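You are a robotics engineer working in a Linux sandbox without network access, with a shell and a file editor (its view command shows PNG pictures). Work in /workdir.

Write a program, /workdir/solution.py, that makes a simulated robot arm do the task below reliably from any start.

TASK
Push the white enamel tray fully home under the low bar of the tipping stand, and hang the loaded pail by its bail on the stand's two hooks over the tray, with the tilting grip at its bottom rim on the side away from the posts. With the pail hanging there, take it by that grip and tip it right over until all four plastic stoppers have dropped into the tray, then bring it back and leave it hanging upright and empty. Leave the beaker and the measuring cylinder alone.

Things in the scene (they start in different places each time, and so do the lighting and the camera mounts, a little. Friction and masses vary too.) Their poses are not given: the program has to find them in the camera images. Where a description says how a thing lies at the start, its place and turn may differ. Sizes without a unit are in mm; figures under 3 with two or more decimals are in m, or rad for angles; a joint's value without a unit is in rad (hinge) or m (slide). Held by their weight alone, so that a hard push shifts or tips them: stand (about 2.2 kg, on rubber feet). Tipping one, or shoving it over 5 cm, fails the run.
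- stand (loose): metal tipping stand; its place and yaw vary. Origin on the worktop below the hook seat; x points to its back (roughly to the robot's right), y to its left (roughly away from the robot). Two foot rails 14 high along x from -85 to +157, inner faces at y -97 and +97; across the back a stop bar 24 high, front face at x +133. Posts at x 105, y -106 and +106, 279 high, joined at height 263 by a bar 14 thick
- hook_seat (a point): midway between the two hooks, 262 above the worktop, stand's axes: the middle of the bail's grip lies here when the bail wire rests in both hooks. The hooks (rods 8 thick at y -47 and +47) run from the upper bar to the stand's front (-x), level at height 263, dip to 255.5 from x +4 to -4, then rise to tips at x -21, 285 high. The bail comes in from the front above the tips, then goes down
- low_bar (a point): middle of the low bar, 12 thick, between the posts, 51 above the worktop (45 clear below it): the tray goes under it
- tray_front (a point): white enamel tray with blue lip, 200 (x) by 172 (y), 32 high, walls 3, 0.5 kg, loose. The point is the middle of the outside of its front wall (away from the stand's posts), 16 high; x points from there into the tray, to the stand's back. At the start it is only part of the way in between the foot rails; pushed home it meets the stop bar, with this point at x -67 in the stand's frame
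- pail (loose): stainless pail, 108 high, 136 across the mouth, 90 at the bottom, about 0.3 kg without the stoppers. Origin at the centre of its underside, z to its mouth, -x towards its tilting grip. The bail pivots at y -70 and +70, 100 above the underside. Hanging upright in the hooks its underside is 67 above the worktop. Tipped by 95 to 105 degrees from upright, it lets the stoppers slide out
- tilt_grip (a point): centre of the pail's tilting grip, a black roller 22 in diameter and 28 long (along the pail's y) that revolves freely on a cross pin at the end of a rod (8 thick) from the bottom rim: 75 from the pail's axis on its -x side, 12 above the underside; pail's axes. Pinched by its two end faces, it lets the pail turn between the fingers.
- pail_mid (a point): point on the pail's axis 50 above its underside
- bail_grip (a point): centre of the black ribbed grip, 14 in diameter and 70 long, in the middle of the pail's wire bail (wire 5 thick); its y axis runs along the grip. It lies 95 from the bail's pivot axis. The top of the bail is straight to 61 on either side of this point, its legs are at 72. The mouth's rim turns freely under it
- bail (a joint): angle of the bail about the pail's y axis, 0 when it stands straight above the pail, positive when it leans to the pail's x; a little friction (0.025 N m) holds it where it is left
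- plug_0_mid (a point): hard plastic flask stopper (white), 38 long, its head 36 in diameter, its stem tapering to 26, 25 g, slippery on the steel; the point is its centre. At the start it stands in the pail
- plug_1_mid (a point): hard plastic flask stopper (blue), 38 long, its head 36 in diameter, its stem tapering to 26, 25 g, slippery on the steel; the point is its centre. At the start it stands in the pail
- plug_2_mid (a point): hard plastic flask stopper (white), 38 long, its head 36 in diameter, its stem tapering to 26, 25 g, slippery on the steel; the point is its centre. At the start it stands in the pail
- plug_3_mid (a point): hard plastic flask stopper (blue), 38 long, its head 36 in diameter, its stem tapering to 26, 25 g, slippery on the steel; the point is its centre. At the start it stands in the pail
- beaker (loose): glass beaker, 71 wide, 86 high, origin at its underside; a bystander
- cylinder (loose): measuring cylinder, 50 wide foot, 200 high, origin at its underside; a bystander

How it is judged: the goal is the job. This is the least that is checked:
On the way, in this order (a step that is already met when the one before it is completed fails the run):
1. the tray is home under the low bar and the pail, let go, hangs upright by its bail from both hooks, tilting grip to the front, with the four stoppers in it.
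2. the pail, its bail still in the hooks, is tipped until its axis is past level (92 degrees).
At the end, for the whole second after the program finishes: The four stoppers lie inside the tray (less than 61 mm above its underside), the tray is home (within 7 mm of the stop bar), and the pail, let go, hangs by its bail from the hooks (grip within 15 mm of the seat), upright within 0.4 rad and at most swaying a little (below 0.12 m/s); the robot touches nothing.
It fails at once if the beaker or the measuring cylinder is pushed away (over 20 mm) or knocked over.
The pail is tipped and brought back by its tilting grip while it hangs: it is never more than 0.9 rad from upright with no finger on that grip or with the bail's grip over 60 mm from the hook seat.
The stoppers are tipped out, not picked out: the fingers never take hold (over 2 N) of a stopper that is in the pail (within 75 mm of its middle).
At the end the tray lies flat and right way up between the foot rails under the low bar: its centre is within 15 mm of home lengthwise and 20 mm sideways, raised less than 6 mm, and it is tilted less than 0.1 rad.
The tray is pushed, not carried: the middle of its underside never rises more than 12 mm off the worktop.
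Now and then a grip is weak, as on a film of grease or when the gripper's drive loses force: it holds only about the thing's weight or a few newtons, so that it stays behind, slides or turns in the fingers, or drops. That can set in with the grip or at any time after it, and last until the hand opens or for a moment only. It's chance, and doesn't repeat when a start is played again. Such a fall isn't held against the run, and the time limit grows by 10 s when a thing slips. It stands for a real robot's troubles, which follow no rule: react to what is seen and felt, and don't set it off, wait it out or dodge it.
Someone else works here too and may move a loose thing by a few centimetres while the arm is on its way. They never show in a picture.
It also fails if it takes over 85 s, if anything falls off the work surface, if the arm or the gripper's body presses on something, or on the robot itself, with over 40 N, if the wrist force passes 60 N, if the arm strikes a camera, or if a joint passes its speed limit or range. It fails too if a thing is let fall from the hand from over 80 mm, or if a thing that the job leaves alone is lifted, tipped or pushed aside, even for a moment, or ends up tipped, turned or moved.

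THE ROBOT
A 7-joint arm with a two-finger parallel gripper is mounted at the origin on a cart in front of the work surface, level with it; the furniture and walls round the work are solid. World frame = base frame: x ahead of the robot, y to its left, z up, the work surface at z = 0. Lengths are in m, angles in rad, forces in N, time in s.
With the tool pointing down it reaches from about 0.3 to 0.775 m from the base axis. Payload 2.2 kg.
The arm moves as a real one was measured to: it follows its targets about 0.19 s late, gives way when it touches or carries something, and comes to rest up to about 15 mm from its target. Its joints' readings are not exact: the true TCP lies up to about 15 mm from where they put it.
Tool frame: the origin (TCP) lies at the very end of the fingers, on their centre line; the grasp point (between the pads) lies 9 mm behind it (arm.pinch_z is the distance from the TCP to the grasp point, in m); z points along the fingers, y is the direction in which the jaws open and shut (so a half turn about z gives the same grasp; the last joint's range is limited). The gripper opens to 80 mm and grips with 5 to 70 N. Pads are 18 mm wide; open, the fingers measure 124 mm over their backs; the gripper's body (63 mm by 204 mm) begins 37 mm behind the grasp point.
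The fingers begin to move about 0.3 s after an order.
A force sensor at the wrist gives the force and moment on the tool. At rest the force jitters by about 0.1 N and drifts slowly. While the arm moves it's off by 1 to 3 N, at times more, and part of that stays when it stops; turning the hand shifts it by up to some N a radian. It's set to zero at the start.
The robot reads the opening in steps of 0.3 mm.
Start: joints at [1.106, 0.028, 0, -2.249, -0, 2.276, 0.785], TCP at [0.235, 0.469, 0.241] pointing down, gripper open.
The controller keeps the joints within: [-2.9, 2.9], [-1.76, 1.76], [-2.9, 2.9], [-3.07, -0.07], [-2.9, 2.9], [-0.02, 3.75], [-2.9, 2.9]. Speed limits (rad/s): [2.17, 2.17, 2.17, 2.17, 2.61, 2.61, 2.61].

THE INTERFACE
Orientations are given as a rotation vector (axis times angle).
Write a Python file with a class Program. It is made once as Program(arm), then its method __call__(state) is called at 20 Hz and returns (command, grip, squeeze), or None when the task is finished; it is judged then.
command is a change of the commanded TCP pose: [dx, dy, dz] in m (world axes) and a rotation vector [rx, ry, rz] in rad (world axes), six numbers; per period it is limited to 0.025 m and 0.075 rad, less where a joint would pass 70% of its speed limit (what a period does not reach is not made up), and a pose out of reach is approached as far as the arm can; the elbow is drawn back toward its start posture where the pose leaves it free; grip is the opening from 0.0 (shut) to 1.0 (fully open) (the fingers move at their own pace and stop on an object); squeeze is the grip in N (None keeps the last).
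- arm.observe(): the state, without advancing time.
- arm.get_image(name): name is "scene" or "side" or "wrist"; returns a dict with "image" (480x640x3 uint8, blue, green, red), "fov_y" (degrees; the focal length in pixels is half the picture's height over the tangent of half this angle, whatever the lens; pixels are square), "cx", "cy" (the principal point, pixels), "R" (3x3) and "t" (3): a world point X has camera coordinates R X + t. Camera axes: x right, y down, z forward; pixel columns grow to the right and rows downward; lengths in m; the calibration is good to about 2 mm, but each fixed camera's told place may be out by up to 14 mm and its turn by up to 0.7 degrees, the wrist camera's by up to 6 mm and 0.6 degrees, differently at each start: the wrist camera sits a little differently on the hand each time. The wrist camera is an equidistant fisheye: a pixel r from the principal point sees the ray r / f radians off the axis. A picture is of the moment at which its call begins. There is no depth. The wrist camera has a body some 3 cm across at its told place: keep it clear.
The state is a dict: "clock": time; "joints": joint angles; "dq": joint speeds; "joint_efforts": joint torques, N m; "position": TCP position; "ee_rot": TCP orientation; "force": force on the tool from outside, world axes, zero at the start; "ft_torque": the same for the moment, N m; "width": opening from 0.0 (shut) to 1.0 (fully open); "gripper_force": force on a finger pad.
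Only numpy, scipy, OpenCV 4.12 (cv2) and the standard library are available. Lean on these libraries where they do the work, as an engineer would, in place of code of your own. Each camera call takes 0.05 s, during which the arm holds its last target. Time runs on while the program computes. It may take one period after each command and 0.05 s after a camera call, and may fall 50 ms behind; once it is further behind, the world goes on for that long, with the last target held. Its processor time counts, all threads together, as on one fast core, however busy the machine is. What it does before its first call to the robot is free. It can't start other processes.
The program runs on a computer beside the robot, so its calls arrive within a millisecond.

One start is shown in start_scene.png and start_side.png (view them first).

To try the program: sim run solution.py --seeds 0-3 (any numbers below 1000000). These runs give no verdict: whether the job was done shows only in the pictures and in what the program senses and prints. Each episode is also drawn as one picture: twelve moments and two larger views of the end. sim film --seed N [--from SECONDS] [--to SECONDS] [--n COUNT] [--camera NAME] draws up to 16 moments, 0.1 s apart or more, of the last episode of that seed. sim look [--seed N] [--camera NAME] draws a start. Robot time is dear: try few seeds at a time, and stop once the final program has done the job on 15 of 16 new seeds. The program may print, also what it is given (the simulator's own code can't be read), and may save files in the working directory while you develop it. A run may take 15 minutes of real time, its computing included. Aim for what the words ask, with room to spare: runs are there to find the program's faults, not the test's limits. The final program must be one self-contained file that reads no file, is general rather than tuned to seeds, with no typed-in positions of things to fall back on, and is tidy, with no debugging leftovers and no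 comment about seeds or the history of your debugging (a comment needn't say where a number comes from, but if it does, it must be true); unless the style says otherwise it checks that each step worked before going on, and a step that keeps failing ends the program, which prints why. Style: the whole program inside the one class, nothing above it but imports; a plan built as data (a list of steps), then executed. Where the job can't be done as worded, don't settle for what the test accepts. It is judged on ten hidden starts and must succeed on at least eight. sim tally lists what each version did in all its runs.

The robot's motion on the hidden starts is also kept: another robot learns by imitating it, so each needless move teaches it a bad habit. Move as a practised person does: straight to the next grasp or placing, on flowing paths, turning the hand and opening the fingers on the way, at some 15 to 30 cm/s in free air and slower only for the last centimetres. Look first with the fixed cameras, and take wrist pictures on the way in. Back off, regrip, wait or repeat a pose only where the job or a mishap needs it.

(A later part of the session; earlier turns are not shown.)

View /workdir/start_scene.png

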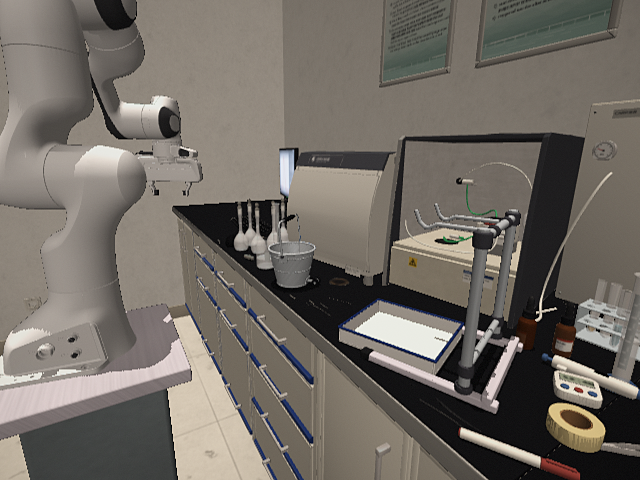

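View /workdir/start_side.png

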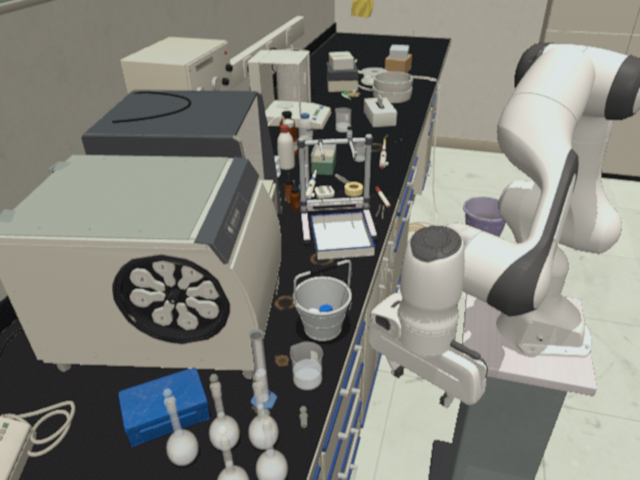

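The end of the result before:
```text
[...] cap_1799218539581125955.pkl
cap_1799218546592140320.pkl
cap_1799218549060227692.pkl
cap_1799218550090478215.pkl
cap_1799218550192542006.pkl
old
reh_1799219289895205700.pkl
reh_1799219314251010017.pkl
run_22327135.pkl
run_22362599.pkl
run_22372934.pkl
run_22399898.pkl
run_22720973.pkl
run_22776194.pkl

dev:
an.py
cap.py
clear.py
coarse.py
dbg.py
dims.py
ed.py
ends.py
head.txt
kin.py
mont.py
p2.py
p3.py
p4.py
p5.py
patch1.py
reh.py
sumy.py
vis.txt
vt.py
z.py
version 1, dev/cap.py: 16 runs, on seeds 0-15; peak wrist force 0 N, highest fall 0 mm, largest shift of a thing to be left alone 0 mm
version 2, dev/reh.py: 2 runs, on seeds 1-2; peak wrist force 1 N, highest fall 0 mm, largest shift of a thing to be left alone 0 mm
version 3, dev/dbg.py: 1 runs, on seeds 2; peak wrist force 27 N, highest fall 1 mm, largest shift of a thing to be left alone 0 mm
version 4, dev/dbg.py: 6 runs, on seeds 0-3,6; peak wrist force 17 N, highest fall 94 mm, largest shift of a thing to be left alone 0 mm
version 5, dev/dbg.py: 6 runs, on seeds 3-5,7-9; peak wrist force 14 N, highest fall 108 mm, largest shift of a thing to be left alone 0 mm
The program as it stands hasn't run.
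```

```bash
cd /workdir && sed -n 244,520p solution.py
```

```bash
cd /workdir && sed -n 520,797p solution.py
```

```text
    def check_hanging(self):
        """See from above that the bail lies in the hooks' seat; returns the picture."""
        for _ in range(3):
            self.seen_at.pop("pail", None)
            view = self.look_at_hooks()
            grip = self.local(self.poses["stand"], self.point(self.poses["pail"], self.BAIL, 6))
            if "pail" in self.seen_at and np.linalg.norm(grip - self.SEAT) < 0.013:
                return view
        raise self.Mishap("the pail does not hang in the hooks' seat", "take pail")

    # ------------------------------------------------------------------ after a mishap

    def stay(self):
        yield

    def find_pail_again(self):
        """Open, rise clear of the bail, and see where the pail is now."""
        self.grip, self.held_width = self.AJAR, None
        yield from self.pause(0.5)
        above = np.r_[self.goal[:2], max(self.goal[2], 0.3), self.goal[3:]]
        yield from self.travel([(lambda: above, 0.2, 0)])
        views = [self.take("side"), self.take("scene")]
        hung = self.hung_pail()
        if np.mean([self.match(view, "pail", self.body_outline, hung, [0.03, 0.03, 0.015, 0, 0, 0.1, 0],
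                               [0.01, 0.01, 0.01, 0, 0.02, 0.1, 0])[1] for view in views]) > 0.55:
            self.poses["pail"] = hung
        else:
            self.poses["pail"] = self.locate_pail(views, self.poses["pail"][3])
        return "take pail"

    def back_out_of_hooks(self):
        """Lift the bail clear to try again, or go after the pail if the hand has lost it."""
        if self.held_width is None or self.opening < self.held_width / 2:
            return (yield from self.find_pail_again())
        back = self.goal + (0, 0, 0.315 - self.goal[2], 0, 0, 0)
        yield from self.travel([(lambda: back, 0.1, 0.01), (lambda: self.hanging_at(-0.085, 0.05), 0.15, 0)])
        self.poses["pail"] = self.pail_in_hand(self.hand)

    def stand_off(self):
        """Back away to the front of the stand, out of the way of the pail."""
        holding, self.held_width = self.held_width, None
        if holding and self.opening > 0.022:
            yield from self.follow_arc(0.0, 1.0)
            yield from self.let_go()
        self.swinging = self.swinging or holding is not None
        self.grip = self.AJAR
        x, _, z = self.local(self.poses["stand"], self.goal[:3])
        back = min(x - 0.03, self.tray_in_stand()[0] - 0.05, -0.19 if holding else 0)
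        yield from self.travel([(lambda: self.in_front((back, 0, z + 0.01)), 0.2, 0.02),
                                (lambda: self.in_front((back, 0, 0.18)), 0.2, 0.01)], 0)
        self.poses["pail"] = self.hung_pail()
        if holding:
            return "withdraw" if self.poured else "pinch grip"

    # ------------------------------------------------------------------ hand poses
    # The hand's pose is that of the grasp point, with z up along the hand and x towards the camera.

    def bail_grasp(self):
        """Hand on the bail's grip, its camera over the pail's +y, as it must be at the stand."""
        pail = self.poses["pail"]
        place = self.point(pail, self.BAIL, 6)
        across = self.turn(np.r_[pail[:5], np.clip(pail[6], -0.45, 0.45)]) @ self.turn([0, 0, 0, np.pi / 2, 0, 0])
        if self.grasp is None or np.abs(pail - self.grasp.pail)[[3, 6]].max() > 0.15:
            options, turning = [], 0.005 if self.grasp is None else 0.04
            for cost, roll, pitch in sorted((pitch ** 2 + 2 * roll ** 2, roll, pitch) for roll in (0, -0.12, 0.12)
                                            for pitch in (0, -0.12, 0.12, -0.24, 0.24, -0.36, 0.36)):
                if options and cost > min(options)[0]:
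                    break
                for middle in (-1.2, 3.2):
                    pose = self.pose_of(place, across @ self.turn([0, 0, 0, 0, roll, pitch]), middle)
                    excess = max(0, abs(self.last_joint(pose)) - 2.68)
                    options.append((cost + 20 * excess ** 2 + turning * abs(pose[3] - self.goal[3]), roll, pitch, pose[3]))
            _, roll, pitch, yaw = min(options)
            self.grasp = SimpleNamespace(pail=pail, yaw=yaw, turn=self.turn([0, 0, 0, 0, roll, pitch]))
        return self.pose_of(place, across @ self.grasp.turn, self.grasp.yaw)

    def kinematics(self, joints):
        """Grasp point, flange rotation and Jacobian of the arm."""
        frame, frames = np.eye(4), []
        for (a, d, twist), c, s in zip(self.LINKS, np.cos(joints), np.sin(joints)):
            flat = 1 - abs(twist)
            frame = frame @ [[c, -s, 0, a], [s * flat, c * flat, -twist, -d * twist],
                             [s * twist, c * twist, flat, d * flat], [0, 0, 0, 1]]
            frames.append(frame[:3])
        axes, origins = np.array(frames)[:, :, 2], np.array(frames)[:, :, 3]
        place = origins[6] + 0.2104 * axes[6]
        return place, frame[:3, :3], np.c_[np.cross(axes, place - origins), axes].T

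    def last_joint(self, pose):
        """Angle of joint 7 at a hand pose, with the elbow up."""
        bearing = np.arctan2(pose[1], pose[0])
        joints = np.array([bearing, 0, 0, -2.3, 0, 2.3, bearing + np.pi / 4 - pose[3]])
        wanted = self.turn(pose) * (1, -1, -1) @ self.turn([0, 0, 0, np.pi / 4, 0, 0])
        for _ in range(3):
            place, flange, jacobian = self.kinematics(joints)
            error = np.r_[pose[:3] - place, Rotation.from_matrix(wanted @ flange.T).as_rotvec()]
            joints += np.linalg.solve(np.vstack([jacobian, np.eye(7)[2]]), np.r_[error, 0])
        return joints[6]

    def note_hold(self, hand=None):
        """Record how the bail lies in the hand."""
        hand, pail = self.hand if hand is None else hand, self.poses["pail"]
        self.hold = SimpleNamespace(place=self.local(hand, self.point(pail, self.BAIL, 6)),
                                    turn=self.turn(hand).T @ self.turn(pail, 6))

    def pail_in_hand(self, hand):
        bail = self.turn(hand) @ self.hold.turn
        pose = self.pose_of(self.point(hand, self.hold.place) - bail @ self.BAIL, bail, 0)
        return np.r_[pose[:5], 0, pose[5]]

    def hung_pail(self):
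        stand = self.poses["stand"]
        return np.r_[self.point(stand, self.SEAT - self.BAIL), stand[3], 0, 0, 0]

    def carrying(self, place, yaw, near_yaw):
        """Hand pose that puts the bail's grip at a place, with the bail upright."""
        pose = self.pose_of(place, self.turn([0, 0, 0, yaw, 0, 0]) @ self.hold.turn.T, near_yaw)
        pose[4] = np.clip(pose[4], -0.16, 0.16)     # more roll would bring the hand's body down on the upper bar
        pose[:3] -= self.turn(pose) @ self.hold.place
        return pose

    def hanging_at(self, x, z):
        stand = self.poses["stand"]
        return self.carrying(self.point(stand, self.SEAT + (x, 0, z)), stand[3], 0)

    def in_front(self, place, lean=LEAN):
        """Hand facing the stand from its front, camera underneath, at a place in the stand's frame."""
        stand = self.poses["stand"]
        return np.r_[self.point(stand, place), stand[3] + np.pi, 0, lean]

    def on_arc(self, angle):
        """Where the tilting grip is in the stand's frame when the pail has been tipped by an angle."""
        share = min(angle / 0.9, 1)
        pivot = self.SEAT - self.turn([0, 0, 0, 0, 0, share * self.SWING]) @ self.BAIL
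        at_rest = self.arc.start - (self.SEAT - self.BAIL + self.ROLLER)
        return pivot + self.turn([0, 0, 0, 0, 0, angle]) @ self.ROLLER + at_rest * (1 - share, 1, 1 - share)

    # ------------------------------------------------------------------ moving

    def sense(self, state):
        tool = Rotation.from_rotvec(state["ee_rot"])
        turn = tool.as_matrix() * (1, -1, -1)
        self.hand = self.pose_of(state["position"] + self.arm.pinch_z * turn[:, 2], turn,
                                 0 if self.goal is None else self.goal[3])
        self.clock, self.opening, self.force = state["clock"], 0.08 * state["width"], np.array(state["force"])
        self.joints = state["joints"]
        if self.goal is None:
            self.goal, self.sent = self.hand.copy(), (np.array(state["position"]), tool)

    def servo(self):
        """The command for the goal: led to overcome the joints' friction, trimmed by what the arm still misses."""
        self.history.append(np.r_[self.clock, self.goal])
        times, *goals = np.array(self.history).T
        due, earlier = np.array([np.interp(self.clock - self.LAG - np.array([0, 0.1]), times, goal) for goal in goals]).T
        if not self.pressing:
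            speed = np.linalg.norm((due - earlier) * self.METRIC) / 0.1
            gain = 0.5 + 2.0 / (1 + (speed / 0.06) ** 2)
            self.trim = np.clip(self.trim + gain * self.PERIOD * (due - self.hand), -0.03 / self.METRIC, 0.03 / self.METRIC)

        jacobian, before = self.kinematics(self.joints)[2], self.history[max(-2, -len(self.history))][1:]
        advance = np.linalg.pinv(jacobian) @ np.r_[self.goal[:3] - before[:3], Rotation.from_matrix(
            self.turn(self.goal) @ self.turn(before).T).as_rotvec()]
        self.slack = np.clip(self.slack + 1.5 * advance, -self.STICTION, self.STICTION)
        self.rates += 0.5 * (advance / self.PERIOD - self.rates)
        lead = jacobian @ (self.slack + self.EXTRA_LAG * self.rates)

        target = self.goal + self.trim
        turn = Rotation.from_rotvec(lead[3:]).as_matrix() @ self.turn(target)
        place, tool = self.sent
        move = target[:3] + lead[:3] - self.arm.pinch_z * turn[:, 2] - place
        twist = (Rotation.from_matrix(turn * (1, -1, -1)) * tool.inv()).as_rotvec()
        scale = 1 / max(1, np.linalg.norm(move) / 0.02, np.linalg.norm(twist) / 0.072)
        self.sent = place + scale * move, Rotation.from_rotvec(scale * twist) * tool
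        return scale * np.r_[move, twist]

    def keep_watch(self):
        """Every period: feel for bumps and for a lost grip, and take a wrist picture when one is due."""
        if np.linalg.norm(self.force) > self.BUMP:
            raise self.Mishap(f"the hand met {np.linalg.norm(self.force):.0f} N")
        self.forces.append(self.force)
        if self.wary and np.linalg.norm(self.force - self.forces[0]) > self.TOUCH:
            raise self.Mishap("the fingers touched something on their way")
        if self.held_width and self.opening < self.held_width - 0.007:
            raise self.Mishap("it slipped from the fingers")
        if self.looking and self.clock >= self.next_look and self.looking():
            self.next_look = self.clock + 0.28

    def halt(self):
        """Stop where the hand is."""
        self.looking, self.pressing, self.wary = None, False, False
        self.goal, self.velocity = self.hand.copy(), np.zeros(6)
        self.history.clear()

    def pause(self, seconds=0.3):
        until, self.velocity = self.clock + seconds, np.zeros(6)
        while self.clock < until:
            yield

    def travel(self, route, onward=0.2, patience=9):
        """Follow legs (aim, speed, corner): head for aim(), which may shift, and go on once within corner of it."""
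        until = self.clock + patience
        for (aim, speed, corner), following in zip(route, [leg[1] for leg in route[1:]] + [onward]):
            while True:
                target = aim()
                target, ready = target if isinstance(target, tuple) else (target, True)
                gap = (target - self.goal) * self.METRIC
                distance = np.linalg.norm(gap) + 1e-9
                if ready and distance < max(corner, 0.001):
                    break
                if self.clock > until:
                    raise self.Mishap("no steady sight of the thing to reach for")
                last = following if corner and ready else 0
                pace = min(speed, np.sqrt(last ** 2 + self.ACCELERATION * max(distance - corner * ready, 0)),
                           max(last, 0.02) + 4 * distance, distance / self.PERIOD)
                change = gap / distance * pace - self.velocity
                self.velocity += change / max(1, np.linalg.norm(change) / (self.ACCELERATION * self.PERIOD))
                self.goal = self.goal + self.velocity * self.PERIOD / self.METRIC
                yield

    def funnel(self, aim, away, name, slope=1.5):
        """An aim held off by `away` until the hand is lined up and the named thing has been seen (and is still)."""
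        depth = np.linalg.norm(away) + 1e-9

        def held_off():
            target = aim()
            gap = (target - self.goal) * self.METRIC
            gap[:3] -= away * (away @ gap[:3]) / depth ** 2
            known = name in self.seen_at and self.calm >= 0
            share = np.clip(slope * (np.linalg.norm(gap) - 0.004) / depth, 0, 1) if known else 1
            return target + np.r_[share * away, 0, 0, 0], known and share * depth < 0.004
        return held_off

    def swing_to_front(self):
        """From above the hooks, move out to their front while turning to face the stand."""
        if self.goal[2] > 0.25:
            part_turned = self.in_front((-0.15, 0, 0.27), 0.3)
            part_turned[3] += 0.3 * (self.goal[3] - part_turned[3])
            yield from self.travel([(lambda: part_turned, self.FAST, 0.05)], self.FAST)

    def press(self, limit, direction, before, rise, reach):
        """Go on towards limit(), creeping within reach of it, until the force against `direction` rises."""
        deadline, felt = np.inf, 0
        while felt < 2 and self.clock < deadline:
            gap = limit() - self.goal
            left = np.linalg.norm(gap * self.METRIC) + 1e-9
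            self.pressing = left < reach
            self.goal = self.goal + gap * min(1, (0.02 + 4 * max(left - reach, 0)) * self.PERIOD / left)
            if left < 0.0005:
                deadline = min(deadline, self.clock + 0.4)
            yield
            felt = felt + 1 if (before - self.force) @ direction > rise else 0
        self.goal[:3] -= direction * max(0, (self.goal - self.hand)[:3] @ direction - 0.002)
        self.history.clear()
        self.velocity, self.pressing = np.zeros(6), True
        return felt >= 2

    def follow_arc(self, end, last_rate):
        """Turn the hanging pail to an angle by its grip; past level it turns at `last_rate` (rad/s)."""
        arc, rate = self.arc, 0.0
        while True:
            left = end - arc.angle
            rate = min(rate + 3 * self.PERIOD, np.interp(arc.angle, [1.15, 1.6], [1.3, last_rate]),
                       0.08 + np.sqrt(2.5 * abs(left)))
            arc.angle += np.clip(left, -rate * self.PERIOD, rate * self.PERIOD)
            step = self.point(self.poses["stand"], self.on_arc(arc.angle)) - arc.slip - self.goal[:3]
            self.goal[:3] += step / max(1, np.linalg.norm(step) / ((0.02 + 0.17 * rate) * self.PERIOD))
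            yield
            if abs(left) < 1e-6 and np.linalg.norm(step) < 0.001:
                return

    def close_on(self, width, what):
        """Close the fingers, and check that they stop at the thing's width."""
        self.grip, since, widths = 0.0, self.clock, deque(maxlen=3)
        self.velocity, self.wary = np.zeros(6), False
        while self.clock < since + 2.5 and not (len(widths) == 3 and np.ptp(widths) < 0.0004 and widths[0] < 0.05):
            yield
            widths.append(self.opening)
```

```text
            widths.append(self.opening)
        if abs(self.opening - width) > 0.005:
            raise self.Mishap(f"the fingers closed to {1e3 * self.opening:.0f} mm, not on the {what}")
        self.held_width = self.opening

    def let_go(self):
        self.grip, self.held_width, since, width = self.AJAR, None, self.clock, self.opening
        self.velocity = np.zeros(6)
        while self.opening < width + 0.006 and self.clock < since + 1.5:
            yield

    # ------------------------------------------------------------------ wrist looks
    # Each returns the picture it took, or None if there was nothing to see yet.

    def facing(self, place):
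        x, y, z = self.mount.turn @ (self.local(self.hand, place) - self.mount.true)
        return abs(np.arctan2(x, z)) < 0.72 and abs(np.arctan2(y, z)) < 0.55

    def track(self, view, name, model, span, spread, guess=None, enough=0.55, count=400):
        """Update a thing's pose from a wrist picture, searching the span unless it is plainly where expected."""
        guess = self.poses[name] if guess is None else guess
        pose, share = self.match(view, name, model, guess, 0, spread) if name in self.seen_at else (guess, 0)
        if share < 0.8 and np.any(span):
            other = self.match(view, name, model, guess, span, spread, count)
            pose, share = other if other[1] > share + 0.03 else (pose, share)
        if share >= enough:
            self.poses[name], self.seen_at[name] = pose, self.clock
        return share >= enough

    def track_hanging(self, view, model, reach):
        """Track the pail in the hooks, where it can swing at the hooks and at the pivots and slide sideways."""
        back, left, up = self.turn(self.poses["stand"]).T
        ways = [np.r_[-self.BAIL[2] * reach * back, 0, 0, 0, reach], np.r_[0, 0, 0, 0, 0, reach, 0],
                np.r_[0.02 * left, 0, 0, 0, 0], np.r_[0.008 * up, 0, 0, 0, 0], np.r_[0.012 * back, 0, 0, 0, 0]]
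        before = self.point(self.poses["pail"], self.ROLLER)
        found = self.track(view, "pail", model, ways, [0.008, 0.008, 0.005, 0.02, 0.015, 0.04, 0.05], self.hung_pail())
        moved = np.linalg.norm(self.point(self.poses["pail"], self.ROLLER) - before)
        if found and moved < 0.005:
            self.calm += 1
        elif found and (moved > 0.012 or self.calm < 0) or not found and self.swinging:
            self.calm = -3 if self.swinging else -1
        return found

    def look_at_standing_pail(self):
        """Fit the pail's body and then its bail; the hand may go down only while the bail is confirmed."""
        if self.facing(self.poses["pail"][:3] + self.BAIL / 3):
            view = self.take("wrist")
            level = 0.015 if self.poses["pail"][2] < 0.125 else 0.06
            if not self.track(view, "pail", self.body_outline, [0.055, 0.055, 0.015, 0, 0, 0, 0],
                              [0.01, 0.01, 0.008, 0, level, level, 0], enough=0.6):
                self.seen_at.pop("bail", None)
            elif self.in_sight(view, self.point(self.poses["pail"], [self.BAIL], 6), "pail", self.poses["pail"])[0]:
                self.seen_at.pop("bail", None)
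                if self.track(view, "pail", self.bail_outline, [0, 0, 0, 0.45, 0, 0, 0.55],
                              [0.002, 0.002, 0.002, 0.1, 0.01, 0, 0.1], count=700):
                    self.track(view, "pail", self.pail_outline, 0, [0.004, 0.004, 0.004, 0.05, level, level, 0.05])
                    self.seen_at["bail"] = self.clock
            return view

    def look_while_carrying(self):
        self.poses["pail"] = self.pail_in_hand(self.hand)
        if self.local(self.poses["stand"], self.hand[:3])[0] > -0.26 and abs(self.hand[3] - self.hanging_at(0, 0)[3]) < 0.9:
            view = self.take("wrist")
            self.poses["pail"] = self.pail_in_hand(view.hand)
            if self.track(view, "pail", self.pail_outline, [0.015, 0.015, 0.008, 0.05, 0.1, 0.1, 0.15],
                          [0.003, 0.003, 0.003, 0.03, 0.03, 0.08, 0.04]):
                self.note_hold(view.hand)
            self.track_stand(view)
            return view

    def track_stand(self, view):
        return self.track(view, "stand", self.stand_outline, [0.045, 0.045, 0.015, 0.1, 0.01, 0.01, 0],
                          [0.008, 0.008, 0.006, 0.03, 0.012, 0.012, 0], enough=0.6)

    def track_tray(self, view, stand_seen):
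        """Track the tray. A small shift is the arm's reading error, and an unseen stand shares it."""
        stand, before = self.poses["stand"], self.poses["tray"]
        known = "tray" in self.seen_at
        found = self.track(self.blueness(view), "tray", self.tray_outline, [0.03, 0.055, 0.012, 0.1, 0, 0, 0],
                           [0.008, 0.008, 0.006, 0.05, 0.012, 0.012, 0], np.r_[before[:4], stand[4:]], 0.7)
        shift = (self.poses["tray"] - before)[:3]
        if known and not stand_seen and np.linalg.norm(shift) < 0.008:
            self.poses["stand"] = stand + np.r_[shift, 0, 0, 0, 0]
        return found

    def look_at_hooks(self):
        view = self.take("wrist")
        self.track_stand(view)
        self.track_hanging(view, self.pail_outline if self.tray_in_stand()[0] < -0.09 else self.whole_outline, 0.2)
        return view

    def look_at_tray(self):
        if self.hand[2] > 0.06 and self.facing(self.poses["tray"][:3]) and abs(self.hand[3] - self.in_front((0, 0, 0))[3]) < 1:
            view = self.take("wrist")
            self.poses["pail"] = self.hung_pail()
            self.track_tray(view, view.eye[2] > 0.17 and self.track_stand(view))
            return view

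    def look_at_tilting_grip(self):
        roller = self.point(self.poses["pail"], self.ROLLER)
        near = self.calm >= 0 and np.linalg.norm(roller - self.hand[:3]) < 0.015
        if self.hand[2] > 0.066 and not near and self.facing(self.point(self.hung_pail(), self.ROLLER)):
            view = self.take("wrist")
            self.track_tray(view, view.eye[2] > 0.17 and self.track_stand(view))
            self.track_hanging(view, self.tilting_outline, 0.15)
            return view

    def look_at_tipped_pail(self):
        """Near the top of the arc, measure the pail's angle and how far the grip has slid in the fingers."""
        if self.arc.angle > 1.3:
            view, stand, arc = self.take("wrist"), self.poses["stand"], self.arc
            roller = view.hand[:3] + arc.slip
            angles = np.linspace(0.9, 2.0, 12)
            angle = np.interp(self.local(stand, roller)[2], [self.on_arc(angle)[2] for angle in angles], angles)
            guess = np.r_[roller, stand[3:5], stand[5] + angle, self.SWING]
            guess[:3] -= self.turn(guess) @ self.ROLLER
            if self.track(view, "pail", self.tilting_outline, [0.01, 0.01, 0.01, 0, 0, 0.12, 0],
                          [0.005, 0.005, 0.005, 0.02, 0.02, 0.1, 0], guess, 0.6):
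                arc.slip += 0.5 * (self.point(self.poses["pail"], self.ROLLER) - roller) * (0, 0, 1)
            return view

    def foreign_area(self, view):
        """Pixels near the bottom of the pail, seen through its mouth, whose hue is not the steel's."""
        def region(*rings):
            world = self.point(self.poses["pail"], np.vstack([self.ring(*ring, 24, 0)[:, :3] for ring in rings]))
            hull = cv2.convexHull(np.transpose(self.project(view, world)).astype(np.int32))
            return cv2.fillConvexPoly(np.zeros(view.grey.shape, np.uint8), hull, 1) > 0

        mouth = region((58, 8))
        colour = cv2.GaussianBlur(view.image.astype(np.float32), (0, 0), 2) + 1
        hue = np.log(colour[mouth] / colour[mouth].mean(1, keepdims=True))
        foreign = np.zeros(mouth.shape, np.uint8)
        foreign[mouth] = (np.linalg.norm(hue - np.median(hue, 0), axis=1) > 0.025) & (colour[mouth].max(1) < 195)
        foreign &= region((44, -100), (44, -62))
        return cv2.countNonZero(cv2.erode(foreign, np.ones((7, 7), np.uint8)))

    # ------------------------------------------------------------------ geometry
    # A pose is [x, y, z, yaw, roll, tilt], turned about z, then x, then y. A thing's pose has a
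    # seventh entry, the tilt of the pail's bail. The pail's origin is on the bail's pivot axis.

    @staticmethod
    def turn(pose, tilt=5):
        """Rotation matrix of a pose, or matrices of a stack of poses."""
        angles = np.asarray(pose, float).T[[3, 4, tilt]]
        (cz, cx, cy), (sz, sx, sy) = np.cos(angles), np.sin(angles)
        return np.array([[cz * cy - sz * sx * sy, sz * cy + cz * sx * sy, -cx * sy],
                         [-sz * cx, cz * cx, sx],
                         [cz * sy + sz * sx * cy, sz * sy - cz * sx * cy, cx * cy]]).T

    @staticmethod
    def pose_of(place, turn, near_yaw):
        yaw, roll, tilt = Rotation.from_matrix(turn).as_euler("ZXY")
        return np.r_[place, near_yaw + (yaw - near_yaw + np.pi) % (2 * np.pi) - np.pi, roll, tilt]

    def point(self, pose, local, tilt=5):
        """World coordinates of points given in a pose's frame."""
        return np.asarray(local) @ self.turn(pose, tilt).T + pose[:3]

    def local(self, pose, world):
        return (world - pose[:3]) @ self.turn(pose)

    # ------------------------------------------------------------------ outline models
    # An outline is a table of edge samples: place (3), direction (3), shift to the right as the
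    # camera sees it, shade on the left (1 brighter, -1 darker, 0 either), and 1 if on the bail.
    # The sizes written in this part are in mm.

    @staticmethod
    def samples(a, b, step, shift, shade):
        a, b = np.array(a, float), np.array(b, float)
        length = np.linalg.norm(b - a)
        count = max(1, round(length / step))
        rows = np.tile(np.r_[a, (b - a) / length, shift / 1e3, shade, 0], (count, 1))
        rows[:, :3] = (a + np.outer(np.arange(count) + 0.5, b - a) / count) / 1e3
        return rows

    def rod(self, a, b, radius, step, shade=0):
        return np.vstack([self.samples(a, b, step, radius, shade), self.samples(b, a, step, radius, shade)])

    def edge(self, a, b, bright, eye, step):
        """An edge that is brighter towards the direction `bright`."""
        if np.linalg.det([np.subtract(b, a), a - eye, bright]) < 0:
            a, b = b, a
        return self.samples(a, b, step, 0, 1)

    @staticmethod
    def ring(radius, height, count, shift):
        angle = np.arange(count) * 2 * np.pi / count
        cos, sin, one = np.cos(angle), np.sin(angle), np.ones(count)
        return np.c_[radius * cos / 1e3, radius * sin / 1e3, one * height / 1e3,
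                     -sin, cos, 0 * one, one * shift / 1e3, 0 * one, 0 * one]

    def stand_outline(self, eye):
        parts = [self.rod((105, -85, 263), (105, 85, 263), 7, 15),
                 self.rod((105, -85, 51), (105, 85, 51), 6, 15)]
        for side in (-1, 1):
            hook = [(x, 47 * side, z) for x, z in ((92, 263), (18, 263), (4, 255.5), (-4, 255.5), (-14.6, 265), (-21, 285))]
            parts += [self.rod(a, b, 4, 9) for a, b in zip(hook, hook[1:])]
            parts += [self.rod((105, 106 * side, 70), (105, 106 * side, 245), 9, 15),
                      self.edge((-63.2, 101 * side, 14), (-63.2, 111 * side, 14), (1, 0, 0), eye, 3)]
            for outward in (-1, 1):
                y = 106 * side + 9.2 * outward
                z, bright = (6, (0, 0, 1)) if (eye[1] - y) * outward > 0 else (11, (0, -outward, 0))
                parts.append(self.edge((-60, y, z), (88, y, z), bright, eye, 18))
        return np.vstack(parts)

    def tray_outline(self, _eye):
        """The tray's lip, which is bright in a picture of blueness."""
        corners = [(0, -86, 32), (200, -86, 32), (200, 86, 32), (0, 86, 32)]
        return np.vstack([self.rod(corners[k - 1], corners[k], 2, 10, 1) for k in range(4)])

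    def body_outline(self, eye):
        parts = [self.ring(67.4, 8, 56, 2.0 * np.sign(eye[2] - 8)),
                 self.ring(44.2, -96.8, 36, 2.5 * np.sign(eye[2] + 98))]
        tangent = (45 + (eye[2] + 100) * 23 / 108) / np.hypot(eye[0], eye[1])
        if abs(tangent) < 0.95:
            for angle in np.arctan2(eye[1], eye[0]) + np.arccos(tangent) * np.array([-1, 1]):
                out = np.array([np.cos(angle), np.sin(angle), 0])
                parts.append(self.samples(45.9 * out - (0, 0, 94), 66.8 * out, 9, 0, 0))
        return np.vstack(parts)

    def bail_outline(self, _eye):
        parts = [self.rod((0, -33, 95), (0, 33, 95), 6.7, 6, -1)]
        for side in (-1, 1):
            parts += [self.rod((0, 38 * side, 95), (0, 61 * side, 95), 2.2, 6),
                      self.rod((0, 71.4 * side, 14), (0, 71.4 * side, 82), 2.2, 11)]
        rows = np.vstack(parts)
        rows[:, 8] = 1
        return rows

    def pail_outline(self, eye):
        return np.vstack([self.body_outline(eye), self.bail_outline(eye)])

    def whole_outline(self, eye):
        return np.vstack([self.tilting_outline(eye), self.bail_outline(eye)])

    def tilting_outline(self, eye):
        """The pail's body and the two black halves of its tilting grip."""
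        middle = 1e3 * self.ROLLER
        towards = (eye - middle) * (1, 0, 1)
        towards /= np.linalg.norm(towards)
        across, parts = np.cross(towards, (0, 6, 0)), [self.body_outline(eye)]
        for side in (-1, 1):
            parts.append(self.rod(middle + (0, 6 * side, 0), middle + (0, 12 * side, 0), 10.35, 1.2, -1))
            for y, outward in ((4.2 * side, -side), (13.3 * side, side)):
                face_shows = outward == side and (eye[1] - y) * outward > 0
                rim = middle + (0, y, 0) + (-9 if face_shows else 9) * towards
                parts.append(self.edge(rim - across, rim + across, (0, outward, 0), eye, 2))
        return np.vstack(parts)

    def pads_outline(self, eye):
        """The black pads of the open fingers, in the hand's frame."""
        parts = []
        for s in (-1, 1):
            parts += [self.edge((8.5, 42 * s, -6.3), (8.5, 48 * s, -6.3), (1, 0, 0), eye, 1),
                      self.edge((8.5, 49 * s, -5), (8.5, 49 * s, 7), (0, s, 0), eye, 1.5),
                      self.edge((7, 48.3 * s, 8.7), (-7, 48.3 * s, 8.7), (0, s, 0), eye, 1.5),
                      self.edge((-8.5, 42 * s, 8.7), (-8.5, 47 * s, 8.7), (-1, 0, 0), eye, 1)]
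        return np.vstack(parts)

    # ------------------------------------------------------------------ pictures

    def take(self, name):
        """A picture with its camera and its brightness gradients."""
        shot = self.arm.get_image(name)
        turn = np.array(shot["R"])
        view = SimpleNamespace(image=shot["image"], turn=turn, eye=-turn.T @ shot["t"], wrist=name == "wrist",
                               focal=240 / np.tan(np.radians(shot["fov_y"]) / 2),
                               centre=np.array([shot["cx"], shot["cy"]]), hand=None)
        if view.wrist and self.mount is not None:
            hand = turn.T @ self.mount.turn
            view.hand = self.pose_of(view.eye - hand @ self.mount.told, hand, self.goal[3])
            view.eye = view.hand[:3] + hand @ self.mount.true
        return self.shaded(view, np.sqrt(view.image[..., 2] * np.float32(255)))

    def blueness(self, view):
        return self.shaded(view, cv2.subtract(view.image[..., 0], view.image[..., 2]) * np.float32(1.5))

    def shaded(self, view, plane):
```

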